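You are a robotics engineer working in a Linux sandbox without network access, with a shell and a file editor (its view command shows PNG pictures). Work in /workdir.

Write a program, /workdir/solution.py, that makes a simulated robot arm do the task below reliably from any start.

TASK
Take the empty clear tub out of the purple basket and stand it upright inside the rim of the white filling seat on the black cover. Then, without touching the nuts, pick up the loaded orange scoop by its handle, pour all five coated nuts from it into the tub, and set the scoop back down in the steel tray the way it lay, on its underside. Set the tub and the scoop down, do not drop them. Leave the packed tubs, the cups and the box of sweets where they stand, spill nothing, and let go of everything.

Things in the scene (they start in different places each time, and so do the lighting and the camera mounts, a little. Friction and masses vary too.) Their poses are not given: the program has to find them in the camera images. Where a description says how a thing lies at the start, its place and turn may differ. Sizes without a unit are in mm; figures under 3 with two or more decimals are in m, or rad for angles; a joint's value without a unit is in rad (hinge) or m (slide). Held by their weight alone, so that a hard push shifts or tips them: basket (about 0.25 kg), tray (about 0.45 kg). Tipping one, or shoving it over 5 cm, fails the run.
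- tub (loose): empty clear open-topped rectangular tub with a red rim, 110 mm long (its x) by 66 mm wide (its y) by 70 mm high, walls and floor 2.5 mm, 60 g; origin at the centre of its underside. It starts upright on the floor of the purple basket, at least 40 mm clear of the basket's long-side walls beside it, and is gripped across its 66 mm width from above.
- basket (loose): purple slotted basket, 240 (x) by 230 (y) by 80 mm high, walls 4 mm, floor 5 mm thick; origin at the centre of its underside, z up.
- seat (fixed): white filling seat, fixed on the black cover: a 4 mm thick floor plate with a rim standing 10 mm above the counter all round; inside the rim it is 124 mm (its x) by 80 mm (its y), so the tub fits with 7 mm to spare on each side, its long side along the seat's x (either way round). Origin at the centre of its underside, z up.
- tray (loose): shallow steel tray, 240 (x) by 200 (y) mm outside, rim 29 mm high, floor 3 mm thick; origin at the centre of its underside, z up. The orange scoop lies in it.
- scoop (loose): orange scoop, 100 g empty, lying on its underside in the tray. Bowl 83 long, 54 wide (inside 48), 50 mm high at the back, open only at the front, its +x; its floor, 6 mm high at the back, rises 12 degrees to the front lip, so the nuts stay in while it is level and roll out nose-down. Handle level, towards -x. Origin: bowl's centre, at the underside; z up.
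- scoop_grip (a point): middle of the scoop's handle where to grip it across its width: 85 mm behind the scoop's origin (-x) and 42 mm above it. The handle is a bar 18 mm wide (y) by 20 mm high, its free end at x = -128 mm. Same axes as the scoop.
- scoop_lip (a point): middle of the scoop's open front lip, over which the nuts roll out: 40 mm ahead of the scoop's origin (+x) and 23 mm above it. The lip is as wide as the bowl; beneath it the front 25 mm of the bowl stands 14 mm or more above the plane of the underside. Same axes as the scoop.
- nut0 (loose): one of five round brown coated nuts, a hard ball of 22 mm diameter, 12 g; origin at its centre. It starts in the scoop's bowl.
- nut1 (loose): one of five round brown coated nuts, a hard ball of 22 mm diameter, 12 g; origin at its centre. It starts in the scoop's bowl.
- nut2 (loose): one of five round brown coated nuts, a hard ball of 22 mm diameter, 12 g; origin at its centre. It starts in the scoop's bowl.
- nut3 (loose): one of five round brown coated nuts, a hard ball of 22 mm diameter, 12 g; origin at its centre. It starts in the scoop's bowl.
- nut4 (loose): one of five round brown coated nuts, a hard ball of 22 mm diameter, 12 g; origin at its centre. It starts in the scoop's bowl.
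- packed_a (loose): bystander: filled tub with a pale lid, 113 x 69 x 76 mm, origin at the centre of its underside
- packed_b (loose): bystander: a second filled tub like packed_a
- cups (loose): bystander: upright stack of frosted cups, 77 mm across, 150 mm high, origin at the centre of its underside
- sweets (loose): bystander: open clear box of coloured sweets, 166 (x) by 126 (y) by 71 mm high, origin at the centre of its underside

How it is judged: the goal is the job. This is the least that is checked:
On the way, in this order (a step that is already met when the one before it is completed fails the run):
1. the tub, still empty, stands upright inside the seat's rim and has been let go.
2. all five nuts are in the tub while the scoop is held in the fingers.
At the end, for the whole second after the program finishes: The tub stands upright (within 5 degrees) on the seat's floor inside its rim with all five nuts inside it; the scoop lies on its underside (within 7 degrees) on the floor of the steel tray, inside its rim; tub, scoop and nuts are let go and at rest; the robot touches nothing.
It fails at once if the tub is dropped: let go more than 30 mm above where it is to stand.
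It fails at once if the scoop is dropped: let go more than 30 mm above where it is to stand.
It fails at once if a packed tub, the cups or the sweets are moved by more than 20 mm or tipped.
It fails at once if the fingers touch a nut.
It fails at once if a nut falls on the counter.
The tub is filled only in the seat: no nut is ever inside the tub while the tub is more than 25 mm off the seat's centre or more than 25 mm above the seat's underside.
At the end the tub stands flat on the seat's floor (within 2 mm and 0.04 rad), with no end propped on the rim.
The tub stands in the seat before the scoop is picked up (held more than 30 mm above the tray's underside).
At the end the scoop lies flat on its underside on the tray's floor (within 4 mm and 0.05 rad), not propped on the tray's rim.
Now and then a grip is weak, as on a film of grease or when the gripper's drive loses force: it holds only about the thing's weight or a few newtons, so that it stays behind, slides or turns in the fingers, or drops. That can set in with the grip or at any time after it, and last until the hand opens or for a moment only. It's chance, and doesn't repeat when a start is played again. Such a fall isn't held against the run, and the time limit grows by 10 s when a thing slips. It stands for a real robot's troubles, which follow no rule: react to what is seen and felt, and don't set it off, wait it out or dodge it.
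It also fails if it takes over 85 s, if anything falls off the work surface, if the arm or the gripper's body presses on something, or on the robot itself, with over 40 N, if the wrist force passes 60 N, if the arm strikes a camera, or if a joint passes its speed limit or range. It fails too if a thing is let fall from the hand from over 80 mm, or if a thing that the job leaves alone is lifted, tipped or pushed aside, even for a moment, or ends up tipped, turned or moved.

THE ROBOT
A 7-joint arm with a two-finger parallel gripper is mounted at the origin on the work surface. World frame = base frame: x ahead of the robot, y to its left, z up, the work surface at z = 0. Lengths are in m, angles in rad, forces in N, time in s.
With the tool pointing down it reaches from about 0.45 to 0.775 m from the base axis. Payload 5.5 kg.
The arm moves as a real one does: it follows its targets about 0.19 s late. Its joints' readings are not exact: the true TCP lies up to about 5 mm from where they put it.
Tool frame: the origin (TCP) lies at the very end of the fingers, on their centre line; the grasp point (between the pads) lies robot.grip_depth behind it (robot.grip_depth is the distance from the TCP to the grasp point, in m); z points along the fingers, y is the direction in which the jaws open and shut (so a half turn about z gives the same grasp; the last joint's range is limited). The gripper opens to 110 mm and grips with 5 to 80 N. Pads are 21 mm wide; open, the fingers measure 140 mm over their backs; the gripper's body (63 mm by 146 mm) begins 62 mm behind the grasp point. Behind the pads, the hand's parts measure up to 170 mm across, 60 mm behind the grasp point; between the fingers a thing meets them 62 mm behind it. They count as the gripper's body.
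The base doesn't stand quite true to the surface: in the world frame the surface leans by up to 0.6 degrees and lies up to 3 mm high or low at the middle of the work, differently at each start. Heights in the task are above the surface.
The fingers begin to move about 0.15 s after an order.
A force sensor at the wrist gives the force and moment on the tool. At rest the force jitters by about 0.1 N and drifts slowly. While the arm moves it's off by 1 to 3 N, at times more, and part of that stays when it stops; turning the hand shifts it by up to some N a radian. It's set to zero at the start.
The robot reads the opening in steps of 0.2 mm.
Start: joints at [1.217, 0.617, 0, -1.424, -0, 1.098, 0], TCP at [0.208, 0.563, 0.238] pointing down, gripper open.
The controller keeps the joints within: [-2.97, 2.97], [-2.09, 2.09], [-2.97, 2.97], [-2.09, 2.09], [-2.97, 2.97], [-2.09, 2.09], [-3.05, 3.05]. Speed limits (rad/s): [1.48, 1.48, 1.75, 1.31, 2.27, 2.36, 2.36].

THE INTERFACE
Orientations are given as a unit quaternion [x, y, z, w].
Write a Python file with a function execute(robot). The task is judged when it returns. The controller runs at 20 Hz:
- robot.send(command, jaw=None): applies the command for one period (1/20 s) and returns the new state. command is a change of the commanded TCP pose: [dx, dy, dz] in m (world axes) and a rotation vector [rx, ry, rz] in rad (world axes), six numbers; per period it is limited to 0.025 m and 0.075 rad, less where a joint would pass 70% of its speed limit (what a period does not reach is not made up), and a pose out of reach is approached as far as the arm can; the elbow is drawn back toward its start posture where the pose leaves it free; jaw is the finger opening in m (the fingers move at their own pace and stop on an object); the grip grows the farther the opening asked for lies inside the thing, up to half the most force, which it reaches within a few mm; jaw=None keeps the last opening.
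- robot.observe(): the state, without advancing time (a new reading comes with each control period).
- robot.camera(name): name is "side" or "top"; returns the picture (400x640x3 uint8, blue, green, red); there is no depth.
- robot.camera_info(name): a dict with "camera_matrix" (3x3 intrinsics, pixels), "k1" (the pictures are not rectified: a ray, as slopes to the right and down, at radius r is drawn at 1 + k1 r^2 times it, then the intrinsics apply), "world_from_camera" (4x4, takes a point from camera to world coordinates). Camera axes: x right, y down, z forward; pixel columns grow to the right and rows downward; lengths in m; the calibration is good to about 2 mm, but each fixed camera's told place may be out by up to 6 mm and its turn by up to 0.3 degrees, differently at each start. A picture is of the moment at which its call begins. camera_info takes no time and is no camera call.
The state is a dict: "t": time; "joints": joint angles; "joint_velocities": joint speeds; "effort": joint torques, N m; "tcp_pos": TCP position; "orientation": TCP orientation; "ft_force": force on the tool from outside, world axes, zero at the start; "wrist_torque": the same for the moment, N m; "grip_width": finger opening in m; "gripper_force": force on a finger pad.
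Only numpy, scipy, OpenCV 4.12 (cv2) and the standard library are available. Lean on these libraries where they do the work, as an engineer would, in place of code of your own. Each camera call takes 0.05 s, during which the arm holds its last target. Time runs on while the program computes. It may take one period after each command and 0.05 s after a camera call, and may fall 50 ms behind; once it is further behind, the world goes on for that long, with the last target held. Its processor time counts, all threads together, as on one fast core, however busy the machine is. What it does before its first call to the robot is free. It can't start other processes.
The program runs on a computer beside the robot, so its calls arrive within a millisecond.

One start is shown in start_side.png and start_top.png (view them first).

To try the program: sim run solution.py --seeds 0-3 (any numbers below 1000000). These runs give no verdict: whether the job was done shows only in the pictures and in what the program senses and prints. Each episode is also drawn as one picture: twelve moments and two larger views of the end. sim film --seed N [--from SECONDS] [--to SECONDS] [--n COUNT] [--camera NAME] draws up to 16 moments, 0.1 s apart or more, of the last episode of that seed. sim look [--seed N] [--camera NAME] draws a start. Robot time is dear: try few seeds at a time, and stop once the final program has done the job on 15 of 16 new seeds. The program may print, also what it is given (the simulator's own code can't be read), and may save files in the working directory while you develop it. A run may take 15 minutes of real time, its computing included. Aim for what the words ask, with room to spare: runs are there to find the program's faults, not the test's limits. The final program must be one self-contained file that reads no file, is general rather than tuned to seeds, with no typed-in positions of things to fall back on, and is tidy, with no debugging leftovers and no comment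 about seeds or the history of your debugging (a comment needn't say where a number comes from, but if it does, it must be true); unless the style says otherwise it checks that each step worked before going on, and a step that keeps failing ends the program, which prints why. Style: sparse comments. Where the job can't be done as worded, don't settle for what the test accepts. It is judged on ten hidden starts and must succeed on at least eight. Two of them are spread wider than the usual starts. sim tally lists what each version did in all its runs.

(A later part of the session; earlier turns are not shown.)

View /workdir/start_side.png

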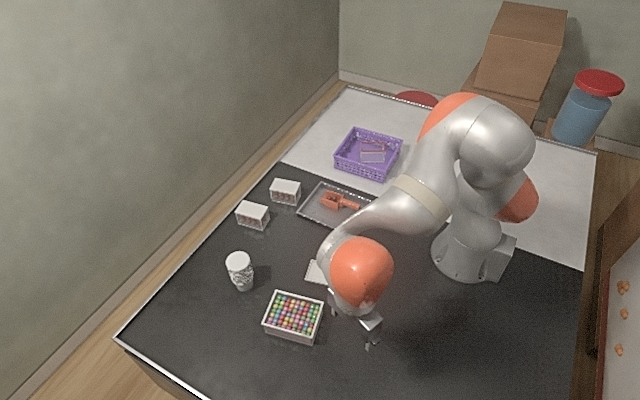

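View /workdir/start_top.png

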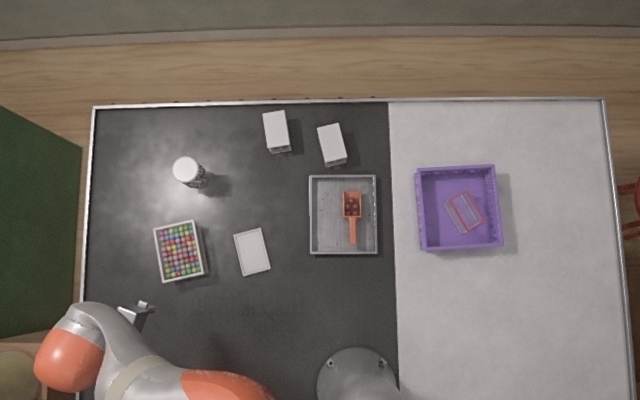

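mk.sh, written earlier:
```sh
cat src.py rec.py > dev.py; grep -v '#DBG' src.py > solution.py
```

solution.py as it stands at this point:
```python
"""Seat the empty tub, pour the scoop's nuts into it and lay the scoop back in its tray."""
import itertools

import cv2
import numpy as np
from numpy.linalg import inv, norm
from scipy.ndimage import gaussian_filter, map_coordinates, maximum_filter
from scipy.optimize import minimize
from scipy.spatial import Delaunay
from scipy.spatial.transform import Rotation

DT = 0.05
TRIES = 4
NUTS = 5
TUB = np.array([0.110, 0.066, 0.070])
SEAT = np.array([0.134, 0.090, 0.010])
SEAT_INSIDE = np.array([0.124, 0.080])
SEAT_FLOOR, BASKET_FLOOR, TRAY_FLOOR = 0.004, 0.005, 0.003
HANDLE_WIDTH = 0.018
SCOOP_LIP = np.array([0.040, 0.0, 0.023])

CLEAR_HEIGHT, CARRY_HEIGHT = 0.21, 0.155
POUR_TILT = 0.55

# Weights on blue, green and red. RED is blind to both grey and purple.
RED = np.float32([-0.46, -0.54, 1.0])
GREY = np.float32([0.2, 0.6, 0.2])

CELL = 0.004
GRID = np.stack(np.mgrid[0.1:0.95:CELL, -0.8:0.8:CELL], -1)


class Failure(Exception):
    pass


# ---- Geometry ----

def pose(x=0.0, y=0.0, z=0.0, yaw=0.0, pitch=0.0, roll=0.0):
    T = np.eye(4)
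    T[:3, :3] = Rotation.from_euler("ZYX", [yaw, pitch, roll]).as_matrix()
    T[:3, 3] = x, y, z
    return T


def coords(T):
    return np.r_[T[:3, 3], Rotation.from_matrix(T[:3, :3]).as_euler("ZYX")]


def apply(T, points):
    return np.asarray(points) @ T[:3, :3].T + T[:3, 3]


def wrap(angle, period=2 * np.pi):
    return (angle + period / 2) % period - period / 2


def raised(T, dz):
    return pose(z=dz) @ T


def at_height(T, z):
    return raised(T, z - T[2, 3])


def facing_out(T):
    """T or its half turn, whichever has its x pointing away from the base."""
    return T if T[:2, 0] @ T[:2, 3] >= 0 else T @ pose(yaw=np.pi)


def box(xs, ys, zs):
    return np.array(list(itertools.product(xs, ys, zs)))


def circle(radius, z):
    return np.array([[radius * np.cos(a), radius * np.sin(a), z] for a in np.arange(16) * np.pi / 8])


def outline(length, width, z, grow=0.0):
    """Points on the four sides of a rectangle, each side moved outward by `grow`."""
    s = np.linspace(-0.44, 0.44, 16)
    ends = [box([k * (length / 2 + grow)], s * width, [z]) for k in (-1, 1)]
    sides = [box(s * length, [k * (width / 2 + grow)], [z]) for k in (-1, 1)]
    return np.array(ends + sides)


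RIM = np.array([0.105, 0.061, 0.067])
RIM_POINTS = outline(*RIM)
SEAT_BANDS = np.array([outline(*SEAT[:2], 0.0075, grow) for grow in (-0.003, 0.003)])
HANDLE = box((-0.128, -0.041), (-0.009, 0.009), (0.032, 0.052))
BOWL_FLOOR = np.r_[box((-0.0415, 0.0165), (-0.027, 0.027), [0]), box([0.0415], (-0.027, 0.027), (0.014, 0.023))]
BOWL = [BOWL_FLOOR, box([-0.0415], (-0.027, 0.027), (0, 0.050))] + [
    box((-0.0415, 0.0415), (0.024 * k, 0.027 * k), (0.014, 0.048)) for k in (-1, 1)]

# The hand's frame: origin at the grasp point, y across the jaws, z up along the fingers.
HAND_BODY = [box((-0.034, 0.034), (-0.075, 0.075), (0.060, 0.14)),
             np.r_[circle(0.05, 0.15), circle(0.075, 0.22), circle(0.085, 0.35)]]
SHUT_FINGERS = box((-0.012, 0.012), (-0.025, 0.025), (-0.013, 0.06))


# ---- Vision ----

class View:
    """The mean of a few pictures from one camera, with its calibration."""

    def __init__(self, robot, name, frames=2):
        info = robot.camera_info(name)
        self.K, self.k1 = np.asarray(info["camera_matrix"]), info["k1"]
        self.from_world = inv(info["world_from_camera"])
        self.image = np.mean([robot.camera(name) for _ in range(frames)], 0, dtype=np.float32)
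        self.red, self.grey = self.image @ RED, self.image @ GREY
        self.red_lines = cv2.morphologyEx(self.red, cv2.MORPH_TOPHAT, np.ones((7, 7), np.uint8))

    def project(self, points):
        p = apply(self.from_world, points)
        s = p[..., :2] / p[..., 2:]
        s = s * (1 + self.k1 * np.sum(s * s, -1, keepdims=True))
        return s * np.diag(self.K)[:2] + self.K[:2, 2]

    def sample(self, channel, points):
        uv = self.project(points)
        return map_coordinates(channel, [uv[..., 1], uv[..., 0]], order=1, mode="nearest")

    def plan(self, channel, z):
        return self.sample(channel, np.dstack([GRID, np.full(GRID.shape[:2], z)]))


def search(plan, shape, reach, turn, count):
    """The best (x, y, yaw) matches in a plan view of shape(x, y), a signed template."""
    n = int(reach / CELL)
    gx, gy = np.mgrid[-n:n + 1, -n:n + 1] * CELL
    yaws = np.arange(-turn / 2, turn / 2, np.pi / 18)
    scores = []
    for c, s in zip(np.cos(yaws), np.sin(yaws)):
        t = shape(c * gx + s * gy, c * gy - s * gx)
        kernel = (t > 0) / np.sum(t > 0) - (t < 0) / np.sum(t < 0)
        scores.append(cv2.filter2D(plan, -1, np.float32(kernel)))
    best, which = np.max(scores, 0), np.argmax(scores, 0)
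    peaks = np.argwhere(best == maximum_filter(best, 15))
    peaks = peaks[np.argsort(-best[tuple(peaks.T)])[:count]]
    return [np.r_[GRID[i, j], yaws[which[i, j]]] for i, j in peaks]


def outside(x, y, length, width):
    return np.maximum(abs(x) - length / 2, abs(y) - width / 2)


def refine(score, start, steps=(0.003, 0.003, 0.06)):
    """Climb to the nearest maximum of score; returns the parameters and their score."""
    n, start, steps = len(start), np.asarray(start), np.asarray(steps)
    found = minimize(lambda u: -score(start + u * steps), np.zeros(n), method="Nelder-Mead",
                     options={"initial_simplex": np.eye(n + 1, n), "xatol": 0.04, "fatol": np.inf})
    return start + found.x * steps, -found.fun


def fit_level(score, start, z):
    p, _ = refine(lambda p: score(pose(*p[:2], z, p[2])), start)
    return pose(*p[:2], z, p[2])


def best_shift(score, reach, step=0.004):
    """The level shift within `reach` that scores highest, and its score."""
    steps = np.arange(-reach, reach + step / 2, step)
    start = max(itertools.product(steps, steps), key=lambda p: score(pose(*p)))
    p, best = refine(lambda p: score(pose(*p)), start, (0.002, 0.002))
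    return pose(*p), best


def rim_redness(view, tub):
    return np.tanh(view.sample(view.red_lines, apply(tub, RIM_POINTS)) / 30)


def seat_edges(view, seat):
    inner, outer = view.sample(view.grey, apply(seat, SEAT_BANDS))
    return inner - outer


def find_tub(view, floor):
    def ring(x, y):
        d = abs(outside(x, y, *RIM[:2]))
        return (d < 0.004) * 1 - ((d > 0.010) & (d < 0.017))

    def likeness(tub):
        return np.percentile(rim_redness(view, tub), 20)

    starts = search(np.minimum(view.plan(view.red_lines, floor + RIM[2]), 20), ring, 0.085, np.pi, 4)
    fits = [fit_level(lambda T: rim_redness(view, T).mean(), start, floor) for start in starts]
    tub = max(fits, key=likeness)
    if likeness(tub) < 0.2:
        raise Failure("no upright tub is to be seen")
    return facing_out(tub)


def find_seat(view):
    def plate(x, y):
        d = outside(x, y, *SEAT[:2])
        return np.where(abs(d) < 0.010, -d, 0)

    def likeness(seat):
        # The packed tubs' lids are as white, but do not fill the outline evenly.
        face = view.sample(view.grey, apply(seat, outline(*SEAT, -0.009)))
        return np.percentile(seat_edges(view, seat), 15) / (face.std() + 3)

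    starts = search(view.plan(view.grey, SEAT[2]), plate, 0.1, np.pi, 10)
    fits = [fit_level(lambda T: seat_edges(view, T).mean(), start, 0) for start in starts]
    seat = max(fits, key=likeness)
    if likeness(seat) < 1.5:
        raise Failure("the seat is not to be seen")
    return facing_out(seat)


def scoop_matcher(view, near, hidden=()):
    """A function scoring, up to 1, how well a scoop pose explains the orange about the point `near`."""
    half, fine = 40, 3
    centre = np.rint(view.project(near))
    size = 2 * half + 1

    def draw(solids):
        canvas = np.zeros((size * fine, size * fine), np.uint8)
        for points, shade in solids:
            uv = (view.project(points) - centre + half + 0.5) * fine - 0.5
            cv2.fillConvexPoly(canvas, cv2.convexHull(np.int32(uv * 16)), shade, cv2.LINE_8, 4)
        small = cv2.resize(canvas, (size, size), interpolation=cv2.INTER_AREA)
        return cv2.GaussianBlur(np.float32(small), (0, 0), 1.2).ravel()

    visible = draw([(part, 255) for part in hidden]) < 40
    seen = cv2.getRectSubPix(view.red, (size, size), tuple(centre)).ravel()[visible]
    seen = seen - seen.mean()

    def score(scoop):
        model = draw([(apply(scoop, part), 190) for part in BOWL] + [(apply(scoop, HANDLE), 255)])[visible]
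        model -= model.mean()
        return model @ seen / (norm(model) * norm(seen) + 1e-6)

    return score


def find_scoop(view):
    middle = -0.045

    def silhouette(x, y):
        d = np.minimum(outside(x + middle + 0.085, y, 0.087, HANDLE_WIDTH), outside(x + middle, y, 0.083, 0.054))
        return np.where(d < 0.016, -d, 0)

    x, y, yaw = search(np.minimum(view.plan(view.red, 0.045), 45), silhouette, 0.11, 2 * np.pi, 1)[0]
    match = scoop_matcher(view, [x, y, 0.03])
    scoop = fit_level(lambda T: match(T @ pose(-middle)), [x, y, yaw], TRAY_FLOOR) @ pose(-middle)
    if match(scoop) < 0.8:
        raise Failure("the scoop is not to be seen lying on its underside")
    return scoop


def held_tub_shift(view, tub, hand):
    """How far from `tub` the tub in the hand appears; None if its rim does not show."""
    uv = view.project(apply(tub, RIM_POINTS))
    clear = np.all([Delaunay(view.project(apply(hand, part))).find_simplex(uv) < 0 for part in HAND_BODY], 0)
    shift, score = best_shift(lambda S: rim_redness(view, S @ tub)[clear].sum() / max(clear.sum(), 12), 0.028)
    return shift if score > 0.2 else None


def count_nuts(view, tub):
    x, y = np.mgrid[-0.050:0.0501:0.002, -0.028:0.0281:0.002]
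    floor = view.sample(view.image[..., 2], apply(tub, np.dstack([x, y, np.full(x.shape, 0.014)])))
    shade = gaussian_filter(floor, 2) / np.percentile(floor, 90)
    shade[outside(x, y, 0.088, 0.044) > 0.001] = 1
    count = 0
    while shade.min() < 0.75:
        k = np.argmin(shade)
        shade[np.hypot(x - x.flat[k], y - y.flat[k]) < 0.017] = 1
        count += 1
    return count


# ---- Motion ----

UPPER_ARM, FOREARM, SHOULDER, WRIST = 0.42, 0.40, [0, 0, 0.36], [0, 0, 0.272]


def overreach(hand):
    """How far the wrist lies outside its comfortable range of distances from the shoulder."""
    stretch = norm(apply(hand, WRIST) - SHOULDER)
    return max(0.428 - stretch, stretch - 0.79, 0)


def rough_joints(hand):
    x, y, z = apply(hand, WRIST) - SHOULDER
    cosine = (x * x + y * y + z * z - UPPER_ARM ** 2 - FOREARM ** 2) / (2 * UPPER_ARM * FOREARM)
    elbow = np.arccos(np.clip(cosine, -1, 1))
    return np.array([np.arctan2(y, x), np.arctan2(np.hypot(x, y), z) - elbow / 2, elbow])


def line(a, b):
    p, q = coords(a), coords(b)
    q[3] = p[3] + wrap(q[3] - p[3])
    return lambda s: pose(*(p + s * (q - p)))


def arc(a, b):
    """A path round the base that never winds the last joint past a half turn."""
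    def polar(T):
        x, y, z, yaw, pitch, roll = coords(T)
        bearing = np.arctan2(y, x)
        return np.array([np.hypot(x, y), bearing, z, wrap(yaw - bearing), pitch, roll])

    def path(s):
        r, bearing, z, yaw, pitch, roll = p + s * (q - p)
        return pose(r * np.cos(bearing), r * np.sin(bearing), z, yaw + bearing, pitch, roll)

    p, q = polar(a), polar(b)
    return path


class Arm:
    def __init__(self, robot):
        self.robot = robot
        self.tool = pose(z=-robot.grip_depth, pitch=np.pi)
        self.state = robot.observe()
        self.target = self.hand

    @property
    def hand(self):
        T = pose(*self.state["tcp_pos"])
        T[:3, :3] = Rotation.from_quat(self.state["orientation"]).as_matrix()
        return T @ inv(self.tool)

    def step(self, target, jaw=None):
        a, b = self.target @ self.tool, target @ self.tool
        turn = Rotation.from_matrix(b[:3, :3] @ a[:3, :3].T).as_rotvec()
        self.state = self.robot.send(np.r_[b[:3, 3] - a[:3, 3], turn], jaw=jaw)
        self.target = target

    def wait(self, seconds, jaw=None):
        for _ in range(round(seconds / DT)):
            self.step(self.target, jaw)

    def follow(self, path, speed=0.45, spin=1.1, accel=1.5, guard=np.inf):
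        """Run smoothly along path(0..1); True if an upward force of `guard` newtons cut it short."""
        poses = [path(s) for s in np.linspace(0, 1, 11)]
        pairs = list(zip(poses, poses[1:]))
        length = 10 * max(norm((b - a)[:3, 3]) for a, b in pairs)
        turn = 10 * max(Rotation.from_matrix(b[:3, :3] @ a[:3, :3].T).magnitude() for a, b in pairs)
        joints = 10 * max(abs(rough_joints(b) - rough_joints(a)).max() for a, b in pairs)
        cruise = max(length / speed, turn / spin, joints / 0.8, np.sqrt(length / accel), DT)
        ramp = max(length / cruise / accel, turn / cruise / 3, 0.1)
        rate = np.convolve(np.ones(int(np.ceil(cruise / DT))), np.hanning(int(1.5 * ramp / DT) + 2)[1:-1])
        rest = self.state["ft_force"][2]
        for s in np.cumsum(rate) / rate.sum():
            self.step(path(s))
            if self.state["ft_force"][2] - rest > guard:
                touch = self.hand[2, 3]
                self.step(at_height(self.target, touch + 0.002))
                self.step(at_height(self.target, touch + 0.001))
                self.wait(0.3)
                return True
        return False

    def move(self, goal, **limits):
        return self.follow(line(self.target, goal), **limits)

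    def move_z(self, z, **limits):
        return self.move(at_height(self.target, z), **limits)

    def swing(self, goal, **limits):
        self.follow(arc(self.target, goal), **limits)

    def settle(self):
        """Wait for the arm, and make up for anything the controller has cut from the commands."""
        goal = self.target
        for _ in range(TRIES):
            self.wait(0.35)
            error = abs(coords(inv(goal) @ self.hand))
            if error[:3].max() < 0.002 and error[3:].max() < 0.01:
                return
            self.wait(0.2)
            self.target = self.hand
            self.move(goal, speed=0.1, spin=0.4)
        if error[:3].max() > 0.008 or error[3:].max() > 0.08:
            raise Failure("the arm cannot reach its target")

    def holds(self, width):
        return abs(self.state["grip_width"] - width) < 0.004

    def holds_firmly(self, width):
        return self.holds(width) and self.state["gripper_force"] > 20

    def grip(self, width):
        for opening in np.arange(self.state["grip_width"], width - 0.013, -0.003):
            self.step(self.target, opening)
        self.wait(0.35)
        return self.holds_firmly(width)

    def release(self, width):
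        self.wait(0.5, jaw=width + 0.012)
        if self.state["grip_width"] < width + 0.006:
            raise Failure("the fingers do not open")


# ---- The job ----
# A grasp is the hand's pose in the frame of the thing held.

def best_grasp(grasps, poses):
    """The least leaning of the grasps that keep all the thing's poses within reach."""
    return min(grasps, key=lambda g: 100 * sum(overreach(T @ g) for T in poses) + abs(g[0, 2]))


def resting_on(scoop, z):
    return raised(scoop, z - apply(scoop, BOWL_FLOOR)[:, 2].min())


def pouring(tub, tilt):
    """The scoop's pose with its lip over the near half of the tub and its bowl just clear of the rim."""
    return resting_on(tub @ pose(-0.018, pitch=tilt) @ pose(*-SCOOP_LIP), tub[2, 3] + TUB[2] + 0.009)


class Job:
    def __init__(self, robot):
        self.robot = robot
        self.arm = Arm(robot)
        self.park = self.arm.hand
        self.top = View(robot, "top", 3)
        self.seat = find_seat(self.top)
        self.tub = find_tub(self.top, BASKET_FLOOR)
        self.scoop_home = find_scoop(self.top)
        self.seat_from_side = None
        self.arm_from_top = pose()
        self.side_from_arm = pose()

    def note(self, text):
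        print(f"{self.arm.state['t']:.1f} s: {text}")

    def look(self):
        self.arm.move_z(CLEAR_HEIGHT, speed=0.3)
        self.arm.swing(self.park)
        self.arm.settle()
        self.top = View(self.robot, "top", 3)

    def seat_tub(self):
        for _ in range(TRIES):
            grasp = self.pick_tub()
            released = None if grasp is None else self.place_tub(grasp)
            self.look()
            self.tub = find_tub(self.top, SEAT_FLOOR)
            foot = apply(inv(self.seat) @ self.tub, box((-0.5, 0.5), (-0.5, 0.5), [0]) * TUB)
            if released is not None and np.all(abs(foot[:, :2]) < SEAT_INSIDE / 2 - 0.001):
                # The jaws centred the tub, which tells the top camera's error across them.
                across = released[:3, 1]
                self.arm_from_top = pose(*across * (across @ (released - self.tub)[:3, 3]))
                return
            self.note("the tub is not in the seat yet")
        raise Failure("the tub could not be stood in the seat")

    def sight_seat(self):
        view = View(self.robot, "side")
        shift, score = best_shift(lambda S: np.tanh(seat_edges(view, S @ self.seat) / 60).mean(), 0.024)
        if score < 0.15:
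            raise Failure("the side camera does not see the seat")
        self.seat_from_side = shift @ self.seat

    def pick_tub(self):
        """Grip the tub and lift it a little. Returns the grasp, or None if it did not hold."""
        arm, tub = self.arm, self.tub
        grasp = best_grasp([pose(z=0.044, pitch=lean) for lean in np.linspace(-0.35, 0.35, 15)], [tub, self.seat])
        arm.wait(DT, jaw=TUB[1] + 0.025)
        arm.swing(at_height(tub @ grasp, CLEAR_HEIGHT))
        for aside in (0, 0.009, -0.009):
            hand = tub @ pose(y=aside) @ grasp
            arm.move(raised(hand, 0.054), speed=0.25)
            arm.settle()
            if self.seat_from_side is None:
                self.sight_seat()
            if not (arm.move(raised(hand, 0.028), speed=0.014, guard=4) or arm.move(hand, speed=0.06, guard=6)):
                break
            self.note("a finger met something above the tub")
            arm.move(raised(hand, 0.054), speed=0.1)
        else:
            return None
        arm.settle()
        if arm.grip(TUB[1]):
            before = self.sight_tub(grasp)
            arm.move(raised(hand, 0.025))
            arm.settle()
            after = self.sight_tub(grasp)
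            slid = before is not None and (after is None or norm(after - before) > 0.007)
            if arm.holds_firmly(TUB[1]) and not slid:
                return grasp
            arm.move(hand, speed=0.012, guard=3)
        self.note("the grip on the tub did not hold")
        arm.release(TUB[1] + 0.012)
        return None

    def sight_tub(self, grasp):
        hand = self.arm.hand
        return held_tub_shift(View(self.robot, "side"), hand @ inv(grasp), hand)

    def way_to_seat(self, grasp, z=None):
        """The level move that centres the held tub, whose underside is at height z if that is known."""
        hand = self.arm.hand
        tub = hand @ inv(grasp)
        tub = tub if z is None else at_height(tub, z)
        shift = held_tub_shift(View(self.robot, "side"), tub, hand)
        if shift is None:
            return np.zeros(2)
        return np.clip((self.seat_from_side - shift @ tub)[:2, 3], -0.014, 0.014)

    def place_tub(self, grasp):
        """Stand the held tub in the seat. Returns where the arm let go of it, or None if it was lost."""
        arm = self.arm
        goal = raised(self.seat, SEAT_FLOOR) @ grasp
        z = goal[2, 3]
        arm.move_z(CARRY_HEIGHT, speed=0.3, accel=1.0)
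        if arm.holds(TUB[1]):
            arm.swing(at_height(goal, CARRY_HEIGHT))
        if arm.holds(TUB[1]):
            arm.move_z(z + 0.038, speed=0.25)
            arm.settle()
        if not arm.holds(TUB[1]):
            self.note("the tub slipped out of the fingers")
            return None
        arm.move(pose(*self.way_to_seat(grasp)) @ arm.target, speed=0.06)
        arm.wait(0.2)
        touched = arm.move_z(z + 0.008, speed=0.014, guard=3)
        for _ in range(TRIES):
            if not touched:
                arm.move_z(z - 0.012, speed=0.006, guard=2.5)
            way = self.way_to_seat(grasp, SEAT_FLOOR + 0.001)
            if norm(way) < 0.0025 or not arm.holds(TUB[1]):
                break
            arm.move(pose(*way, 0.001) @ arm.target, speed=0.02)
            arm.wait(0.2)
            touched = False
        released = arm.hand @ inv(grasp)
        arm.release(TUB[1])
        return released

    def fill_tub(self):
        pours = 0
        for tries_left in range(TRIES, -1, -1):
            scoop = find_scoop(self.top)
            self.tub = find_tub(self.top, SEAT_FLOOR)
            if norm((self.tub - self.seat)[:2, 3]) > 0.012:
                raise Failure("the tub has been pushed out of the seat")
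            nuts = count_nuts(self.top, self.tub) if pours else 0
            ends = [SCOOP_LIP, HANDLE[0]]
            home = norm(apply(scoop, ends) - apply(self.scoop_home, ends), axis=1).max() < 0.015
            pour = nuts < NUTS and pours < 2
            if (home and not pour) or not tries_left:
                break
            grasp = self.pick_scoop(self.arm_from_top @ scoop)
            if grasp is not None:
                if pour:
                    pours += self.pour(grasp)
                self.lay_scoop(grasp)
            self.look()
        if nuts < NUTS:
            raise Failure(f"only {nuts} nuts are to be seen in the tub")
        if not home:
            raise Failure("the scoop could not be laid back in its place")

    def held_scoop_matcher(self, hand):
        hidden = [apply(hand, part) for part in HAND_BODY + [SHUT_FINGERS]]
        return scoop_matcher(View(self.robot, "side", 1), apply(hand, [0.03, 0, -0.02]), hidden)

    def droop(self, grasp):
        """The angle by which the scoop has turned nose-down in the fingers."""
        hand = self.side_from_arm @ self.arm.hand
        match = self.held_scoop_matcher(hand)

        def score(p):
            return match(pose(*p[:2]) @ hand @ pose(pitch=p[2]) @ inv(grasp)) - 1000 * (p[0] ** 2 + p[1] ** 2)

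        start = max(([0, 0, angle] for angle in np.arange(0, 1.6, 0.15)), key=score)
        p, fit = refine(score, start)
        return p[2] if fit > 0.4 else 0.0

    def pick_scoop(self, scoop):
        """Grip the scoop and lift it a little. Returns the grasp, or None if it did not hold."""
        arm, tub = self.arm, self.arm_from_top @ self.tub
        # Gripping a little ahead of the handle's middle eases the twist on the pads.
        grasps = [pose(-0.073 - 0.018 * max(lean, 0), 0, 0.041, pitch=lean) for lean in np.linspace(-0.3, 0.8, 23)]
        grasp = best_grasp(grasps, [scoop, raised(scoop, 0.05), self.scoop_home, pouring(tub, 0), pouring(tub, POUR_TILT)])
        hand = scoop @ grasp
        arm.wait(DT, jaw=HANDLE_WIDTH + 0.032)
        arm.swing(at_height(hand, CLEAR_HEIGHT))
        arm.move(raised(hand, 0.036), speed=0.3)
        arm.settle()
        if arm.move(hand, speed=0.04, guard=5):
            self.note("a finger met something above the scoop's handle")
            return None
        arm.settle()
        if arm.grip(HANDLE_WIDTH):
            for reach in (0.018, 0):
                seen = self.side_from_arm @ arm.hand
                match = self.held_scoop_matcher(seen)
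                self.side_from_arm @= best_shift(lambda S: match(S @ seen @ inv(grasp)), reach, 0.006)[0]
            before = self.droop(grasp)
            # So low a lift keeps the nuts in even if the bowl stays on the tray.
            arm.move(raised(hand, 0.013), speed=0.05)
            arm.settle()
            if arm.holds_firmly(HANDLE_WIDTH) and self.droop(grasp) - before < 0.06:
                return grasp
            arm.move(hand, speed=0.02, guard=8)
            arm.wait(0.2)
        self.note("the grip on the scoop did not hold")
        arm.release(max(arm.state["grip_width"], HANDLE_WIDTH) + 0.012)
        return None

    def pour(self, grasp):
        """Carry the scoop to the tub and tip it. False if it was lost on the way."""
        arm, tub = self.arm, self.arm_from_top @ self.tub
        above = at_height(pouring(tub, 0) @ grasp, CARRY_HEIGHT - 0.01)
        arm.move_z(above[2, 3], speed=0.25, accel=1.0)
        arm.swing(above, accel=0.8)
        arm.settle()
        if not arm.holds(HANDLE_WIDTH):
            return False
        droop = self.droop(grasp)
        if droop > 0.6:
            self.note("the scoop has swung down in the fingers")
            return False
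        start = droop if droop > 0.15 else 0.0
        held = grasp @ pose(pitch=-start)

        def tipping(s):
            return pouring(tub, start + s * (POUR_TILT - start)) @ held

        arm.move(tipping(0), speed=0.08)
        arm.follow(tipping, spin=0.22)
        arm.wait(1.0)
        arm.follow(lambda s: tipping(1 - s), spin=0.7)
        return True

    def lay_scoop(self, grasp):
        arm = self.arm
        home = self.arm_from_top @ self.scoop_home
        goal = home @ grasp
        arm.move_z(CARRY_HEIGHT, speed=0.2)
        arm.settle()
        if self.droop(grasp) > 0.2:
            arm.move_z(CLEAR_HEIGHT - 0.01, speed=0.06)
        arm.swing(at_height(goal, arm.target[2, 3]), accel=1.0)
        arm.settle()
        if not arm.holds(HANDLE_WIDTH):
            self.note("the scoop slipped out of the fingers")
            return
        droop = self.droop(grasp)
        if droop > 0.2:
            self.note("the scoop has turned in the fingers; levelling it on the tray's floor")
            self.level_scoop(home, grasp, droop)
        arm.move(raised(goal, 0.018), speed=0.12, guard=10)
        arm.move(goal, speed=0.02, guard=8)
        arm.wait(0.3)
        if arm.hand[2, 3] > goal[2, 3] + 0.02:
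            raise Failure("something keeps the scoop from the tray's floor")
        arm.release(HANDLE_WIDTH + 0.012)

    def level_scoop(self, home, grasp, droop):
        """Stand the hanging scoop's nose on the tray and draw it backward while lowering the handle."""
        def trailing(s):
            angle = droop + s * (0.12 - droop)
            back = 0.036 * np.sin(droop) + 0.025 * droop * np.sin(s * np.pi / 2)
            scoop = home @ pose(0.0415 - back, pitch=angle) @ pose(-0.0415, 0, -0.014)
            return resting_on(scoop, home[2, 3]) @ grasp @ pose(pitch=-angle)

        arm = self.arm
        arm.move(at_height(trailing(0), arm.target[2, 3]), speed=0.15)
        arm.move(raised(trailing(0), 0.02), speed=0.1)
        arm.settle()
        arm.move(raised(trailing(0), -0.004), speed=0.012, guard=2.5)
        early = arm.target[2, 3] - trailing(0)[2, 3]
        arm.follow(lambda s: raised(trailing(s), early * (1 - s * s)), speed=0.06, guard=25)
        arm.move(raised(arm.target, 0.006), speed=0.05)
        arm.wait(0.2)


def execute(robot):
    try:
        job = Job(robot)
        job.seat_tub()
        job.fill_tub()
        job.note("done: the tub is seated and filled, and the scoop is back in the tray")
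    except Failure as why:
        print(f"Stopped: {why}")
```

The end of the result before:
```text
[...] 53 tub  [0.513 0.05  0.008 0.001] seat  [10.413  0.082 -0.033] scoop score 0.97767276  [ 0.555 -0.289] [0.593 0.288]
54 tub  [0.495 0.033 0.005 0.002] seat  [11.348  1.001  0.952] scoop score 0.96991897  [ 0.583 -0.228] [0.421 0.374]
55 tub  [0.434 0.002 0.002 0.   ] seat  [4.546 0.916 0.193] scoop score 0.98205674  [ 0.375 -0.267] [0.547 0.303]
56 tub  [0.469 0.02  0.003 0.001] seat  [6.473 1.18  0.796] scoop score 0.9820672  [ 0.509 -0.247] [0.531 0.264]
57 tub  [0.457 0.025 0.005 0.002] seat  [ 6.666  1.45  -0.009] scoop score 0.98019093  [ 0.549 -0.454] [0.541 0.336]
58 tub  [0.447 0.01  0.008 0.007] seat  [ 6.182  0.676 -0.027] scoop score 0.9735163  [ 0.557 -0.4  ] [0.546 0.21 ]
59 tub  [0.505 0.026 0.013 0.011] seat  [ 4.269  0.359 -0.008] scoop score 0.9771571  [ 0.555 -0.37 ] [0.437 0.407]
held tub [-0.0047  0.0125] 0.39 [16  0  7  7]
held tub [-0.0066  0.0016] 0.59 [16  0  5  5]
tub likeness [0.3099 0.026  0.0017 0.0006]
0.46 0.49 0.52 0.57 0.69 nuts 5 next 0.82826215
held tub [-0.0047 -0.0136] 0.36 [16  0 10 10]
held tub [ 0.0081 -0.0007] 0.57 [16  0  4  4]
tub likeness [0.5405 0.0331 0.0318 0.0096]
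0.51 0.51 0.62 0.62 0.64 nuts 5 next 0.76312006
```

```bash
cd /workdir; sed -i 's/likeness(tub) < 0.2:/likeness(tub) < 0.17:/' src.py; sh mk.sh; sim run dev.py --seeds 2,7,10,16
```

```text
seed 2: ran (59.4 s, 0.95 s of it while the program computed)
  peaks (forces smoothed over 0.04 s; joint_speed as a share of its limit): {'wrist_N': 11.85, 'joint_speed': 0.49}
  printed:
    seat likeness [8.261  1.9928 0.7646]
    tub likeness [0.5018 0.0677 0.0075 0.0029]
    scoop score 0.97850895
    seat [ 0.5025  0.3859  0.     -0.0821] tub [ 0.3558 -0.252   0.005  -1.0655] scoop [ 0.5442  0.0118  0.003  -0.1358]
    seat side [0.0024 0.002 ] 0.9652191400527954
    8.6 s: the grip on the tub did not hold
    tub likeness [0.5219 0.0611 0.0083 0.004 ]
    tub in seat [-0.0924 -0.6472  0.004  -1.0075]
    13.0 s: the tub is not in the seat yet
    held tub [0.0042 0.0088] 0.44 [16  0  9  9]
    held tub [0.0033 0.0089] 0.43 [16  0  9  9]
    held tub [0.0032 0.0031] 0.52 [16  0  5  5]
    held tub [0.0055 0.0015] 0.45 [16  0  5  5]
    touch 29.4083 0.0058491917666810694 way [-0.0022  0.0017]
    held tub [0.0054 0.0006] 0.5 [16  0  5  5]
    touch 30.9083 0.0059519828123310164 way [0.0001 0.0009]
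    tub likeness [0.4703 0.0582 0.0083 0.006 ]
    tub in seat [0.0011 0.0008 0.004  0.0119]
    bias [-0.     -0.0006  0.    ]
    scoop score 0.97685546
    tub likeness [0.4703 0.0582 0.0083 0.006 ]
    scoop off home [0.     0.     0.     0.0005] tub [0.0011 0.0008 0.004  0.0119]
    lean 0.0
    side from arm [0.0007 0.0077]
    droop 40.3 [ 0.0013 -0.0004  0.058 ] 0.91
    droop 41.2 [ 0.0007 -0.0004  0.0118] 0.91
    droop 44.0 [ 0.0016 -0.0017 -0.0585] 0.61
    droop 49.9 [ 0.0019 -0.0021 -0.0088] 0.62
    droop 51.9 [ 0.0004 -0.0004 -0.0113] 0.96
    laid 0.0003124322406533944
    scoop score 0.9841709
    tub likeness [0.4576 0.0651 0.0022 0.0006]
    0.39 0.40 0.44 0.58 0.62 0.68 0.75 nuts 7 next 0.76615995
    scoop off home [ 0.0007 -0.0019  0.     -0.0177] tub [0.0026 0.0014 0.004  0.0341]
    57.8 s: done: the tub is seated and filled, and the scoop is back in the tray
    log 3400918 t 58.1
seed 7: ran (59.56 s, 1.16 s of it while the program computed)
  peaks (forces smoothed over 0.04 s; joint_speed as a share of its limit): {'wrist_N': 18.14, 'joint_speed': 0.52}
  printed:
    seat likeness [10.7968  1.2911  0.5188]
    tub likeness [0.4924 0.0352 0.0053 0.002 ]
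    scoop score 0.9817942
    seat [0.4475 0.3742 0.     0.0244] tub [ 0.4688 -0.378   0.005   0.272 ] scoop [ 0.5867 -0.0396  0.003   0.2516]
    seat side [0.0003 0.0005] 0.8119781017303467
    held tub [-0.0011  0.0068] 0.27 [16 16  4 16]
    held tub [-0.0012  0.0082] 0.29 [16 16  4 16]
    held tub [-0.0042  0.0032] 0.37 [16  0  5  5]
    held tub [-0.0018  0.0004] 0.34 [16  0  5  5]
    touch 16.675 0.007328209988628445 way [-0.0024  0.0028]
    held tub [-0.0018  0.0006] 0.28 [16  0  5  5]
    touch 18.275 0.00720822482441448 way [-0.     -0.0002]
    tub likeness [0.4473 0.0353 0.0064 0.0036]
    tub in seat [ 0.0006 -0.0022  0.004  -0.0002]
    bias [-0.0001  0.0022 -0.    ]
    scoop score 0.9815052
    tub likeness [0.4473 0.0353 0.0064 0.0036]
    scoop off home [0. 0. 0. 0.] tub [ 0.0006 -0.0022  0.004  -0.0002]
    lean 0.0
    side from arm [0.0024 0.005 ]
    droop 27.8 [ 0.     -0.0001 -0.0043] 0.94
    droop 28.6 [0.0001 0.0001 0.0775] 0.95
    29.9 s: the grip on the scoop did not hold
    scoop score 0.9815111
    tub likeness [0.444  0.0343 0.005  0.0047]
    scoop off home [-0.0014  0.0009  0.     -0.0159] tub [-0.0003 -0.0025  0.004   0.0284]
    lean 0.0
    side from arm [0.0011 0.0045]
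    droop 39.7 [0. 0. 0.] 0.95
    droop 40.6 [ 0.0003 -0.0002  0.009 ] 0.95
    droop 43.7 [ 0.0001 -0.0026 -0.0403] 0.87
    droop 49.5 [ 0.0002 -0.0023 -0.0128] 0.83
    droop 51.7 [ 0.     -0.0004  0.0114] 0.93
    laid 0.0003497714251409559
    scoop score 0.9743618
    tub likeness [0.4151 0.0369 0.0041 0.0027]
    0.47 0.49 0.49 0.66 0.67 0.73 nuts 6 next 0.7821729
    scoop off home [ 0.0004  0.0007  0.     -0.0131] tub [ 0.0008 -0.0026  0.004   0.005 ]
    57.8 s: done: the tub is seated and filled, and the scoop is back in the tray
    log 3239122 t 58.2083
seed 10: ran (69.83 s, 1.07 s of it while the program computed)
  peaks (forces smoothed over 0.04 s; joint_speed as a share of its limit): {'wrist_N': 13.59, 'joint_speed': 0.53}
  printed:
    seat likeness [ 4.239  -0.0021 -0.0106]
    tub likeness [0.2665 0.0195 0.0051 0.0017]
    scoop score 0.9730201
    seat [0.514  0.3214 0.     0.0673] tub [ 0.4863 -0.2505  0.005   0.0196] scoop [0.583  0.0715 0.003  0.2834]
    seat side [-0.0042  0.0061] 0.84955894947052
    held tub [0.0003 0.0169] 0.29 [16  1  4  4]
    held tub [-0.0002  0.015 ] 0.31 [16  1  4  4]
    held tub [-0.0023  0.0101] 0.37 [16  0  4  4]
    held tub [-0.0013  0.0078] 0.34 [16  0  5  5]
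    touch 16.5583 0.003440596140043807 way [-0.0009  0.0023]
    tub likeness [0.3079 0.029  0.0221 0.0056]
    tub in seat [ 0.0005 -0.0028  0.004  -0.0169]
    bias [ 0.0001 -0.001   0.    ]
    scoop score 0.97302777
    tub likeness [0.3079 0.029  0.0221 0.0056]
    scoop off home [0.     0.     0.     0.0001] tub [ 0.0005 -0.0028  0.004  -0.0169]
    lean 0.0
    side from arm [-0.005   0.0145]
    droop 25.6 [ 0.0001 -0.0004  0.0261] 0.86
    droop 26.5 [ 0.0004 -0.0002  0.0156] 0.88
    droop 29.1 [-0.0001 -0.0022  0.2657] 0.81
    droop 33.0 [-0.     -0.0018  0.2855] 0.82
    droop 35.6 [ 0.001  -0.0001  0.2708] 0.95
    35.6 s: the scoop has turned in the fingers; levelling it on the tray's floor
    laid 0.012987776468000756
    scoop score 0.97460204
    tub likeness [0.2778 0.0228 0.0053 0.0012]
    0.47 0.49 0.50 0.56 nuts 4 next 0.75872993
    scoop off home [-0.002   0.0021  0.     -0.0163] tub [ 0.0011 -0.0023  0.004  -0.0035]
    lean 0.0
    side from arm [-0.004   0.0137]
    droop 51.3 [-0.     -0.0001  0.007 ] 0.88
    droop 52.2 [ 0.0002 -0.0002  0.0069] 0.89
    droop 54.7 [ 0.0003 -0.0028 -0.0106] 0.81
    droop 60.6 [-0.0002 -0.003  -0.0263] 0.84
    droop 62.3 [ 0.0005 -0.0005  0.0006] 0.95
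    laid 0.000122521862296332
    scoop score 0.9761638
    tub likeness [0.281  0.0255 0.0232 0.0001]
    0.47 0.49 0.50 0.57 nuts 4 next 0.75658345
    scoop off home [ 0.0003  0.0013  0.     -0.0175] tub [ 0.001  -0.0023  0.004  -0.0039]
    Stopped: only 4 nuts are to be seen in the tub
    log 3786646 t 68.4583
seed 16: ran (45.04 s, 0.89 s of it while the program computed)
  peaks (forces smoothed over 0.04 s; joint_speed as a share of its limit): {'wrist_N': 23.74, 'joint_speed': 0.54}
  printed:
    seat likeness [15.373   1.282   0.0422]
    tub likeness [0.5287 0.0311 0.0041 0.    ]
    scoop score 0.9833647
    seat [0.37   0.206  0.     0.3576] tub [ 0.4861 -0.238   0.005   0.3942] scoop [ 0.5585  0.0052  0.003  -0.0065]
    seat side [ 0.0117 -0.0036] 0.8774746656417847
    held tub [ 0.0137 -0.0068] 0.33 [16 16  4  4]
    held tub [ 0.014  -0.0118] 0.42 [16 16  4  4]
    held tub [ 0.0127 -0.0098] 0.52 [16 16  3  4]
    held tub [ 0.0122 -0.0092] 0.5 [16 16  3  4]
    touch 17.15 -0.001020108094356778 way [ 0.0005 -0.0006]
    tub likeness [0.4773 0.0385 0.005  0.0013]
    tub in seat [ 0.0004  0.0032  0.004  -0.0098]
    bias [-0.001   0.0027 -0.    ]
    scoop score 0.9833089
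    tub likeness [0.4773 0.0385 0.005  0.0013]
    scoop off home [-0.0002 -0.0001  0.     -0.002 ] tub [ 0.0004  0.0032  0.004  -0.0098]
    lean 0.6000000000000001
    side from arm [ 0.0126 -0.0086]
    droop 26.2 [-0.0001  0.0002  0.0641] 0.55
    droop 27.1 [ 0.0008 -0.0003  0.0612] 0.55
    droop 29.8 [ 0.0003 -0.0001  0.0268] 0.91
    droop 35.6 [0.0006 0.     0.0386] 0.91
    droop 37.4 [ 0.0002 -0.0012 -0.003 ] 0.92
    laid 0.00030384870547487536
    scoop score 0.97501063
    tub likeness [0.2584 0.0346 0.0018 0.    ]
    0.44 0.49 0.50 0.50 0.72 0.73 nuts 6 next 0.8065566
    scoop off home [ 0.0001 -0.0017  0.      0.0021] tub [0.0004 0.0036 0.004  0.0117]
    43.4 s: done: the tub is seated and filled, and the scoop is back in the tray
    log 3438339 t 43.6917
seed 2 drawn, picture: /workdir/pics/film_10_2.png
seed 7 drawn, picture: /workdir/pics/film_10_7.png
seed 10 drawn, picture: /workdir/pics/film_10_10.png
seed 16 drawn, picture: /workdir/pics/film_10_16.png
4 run
```

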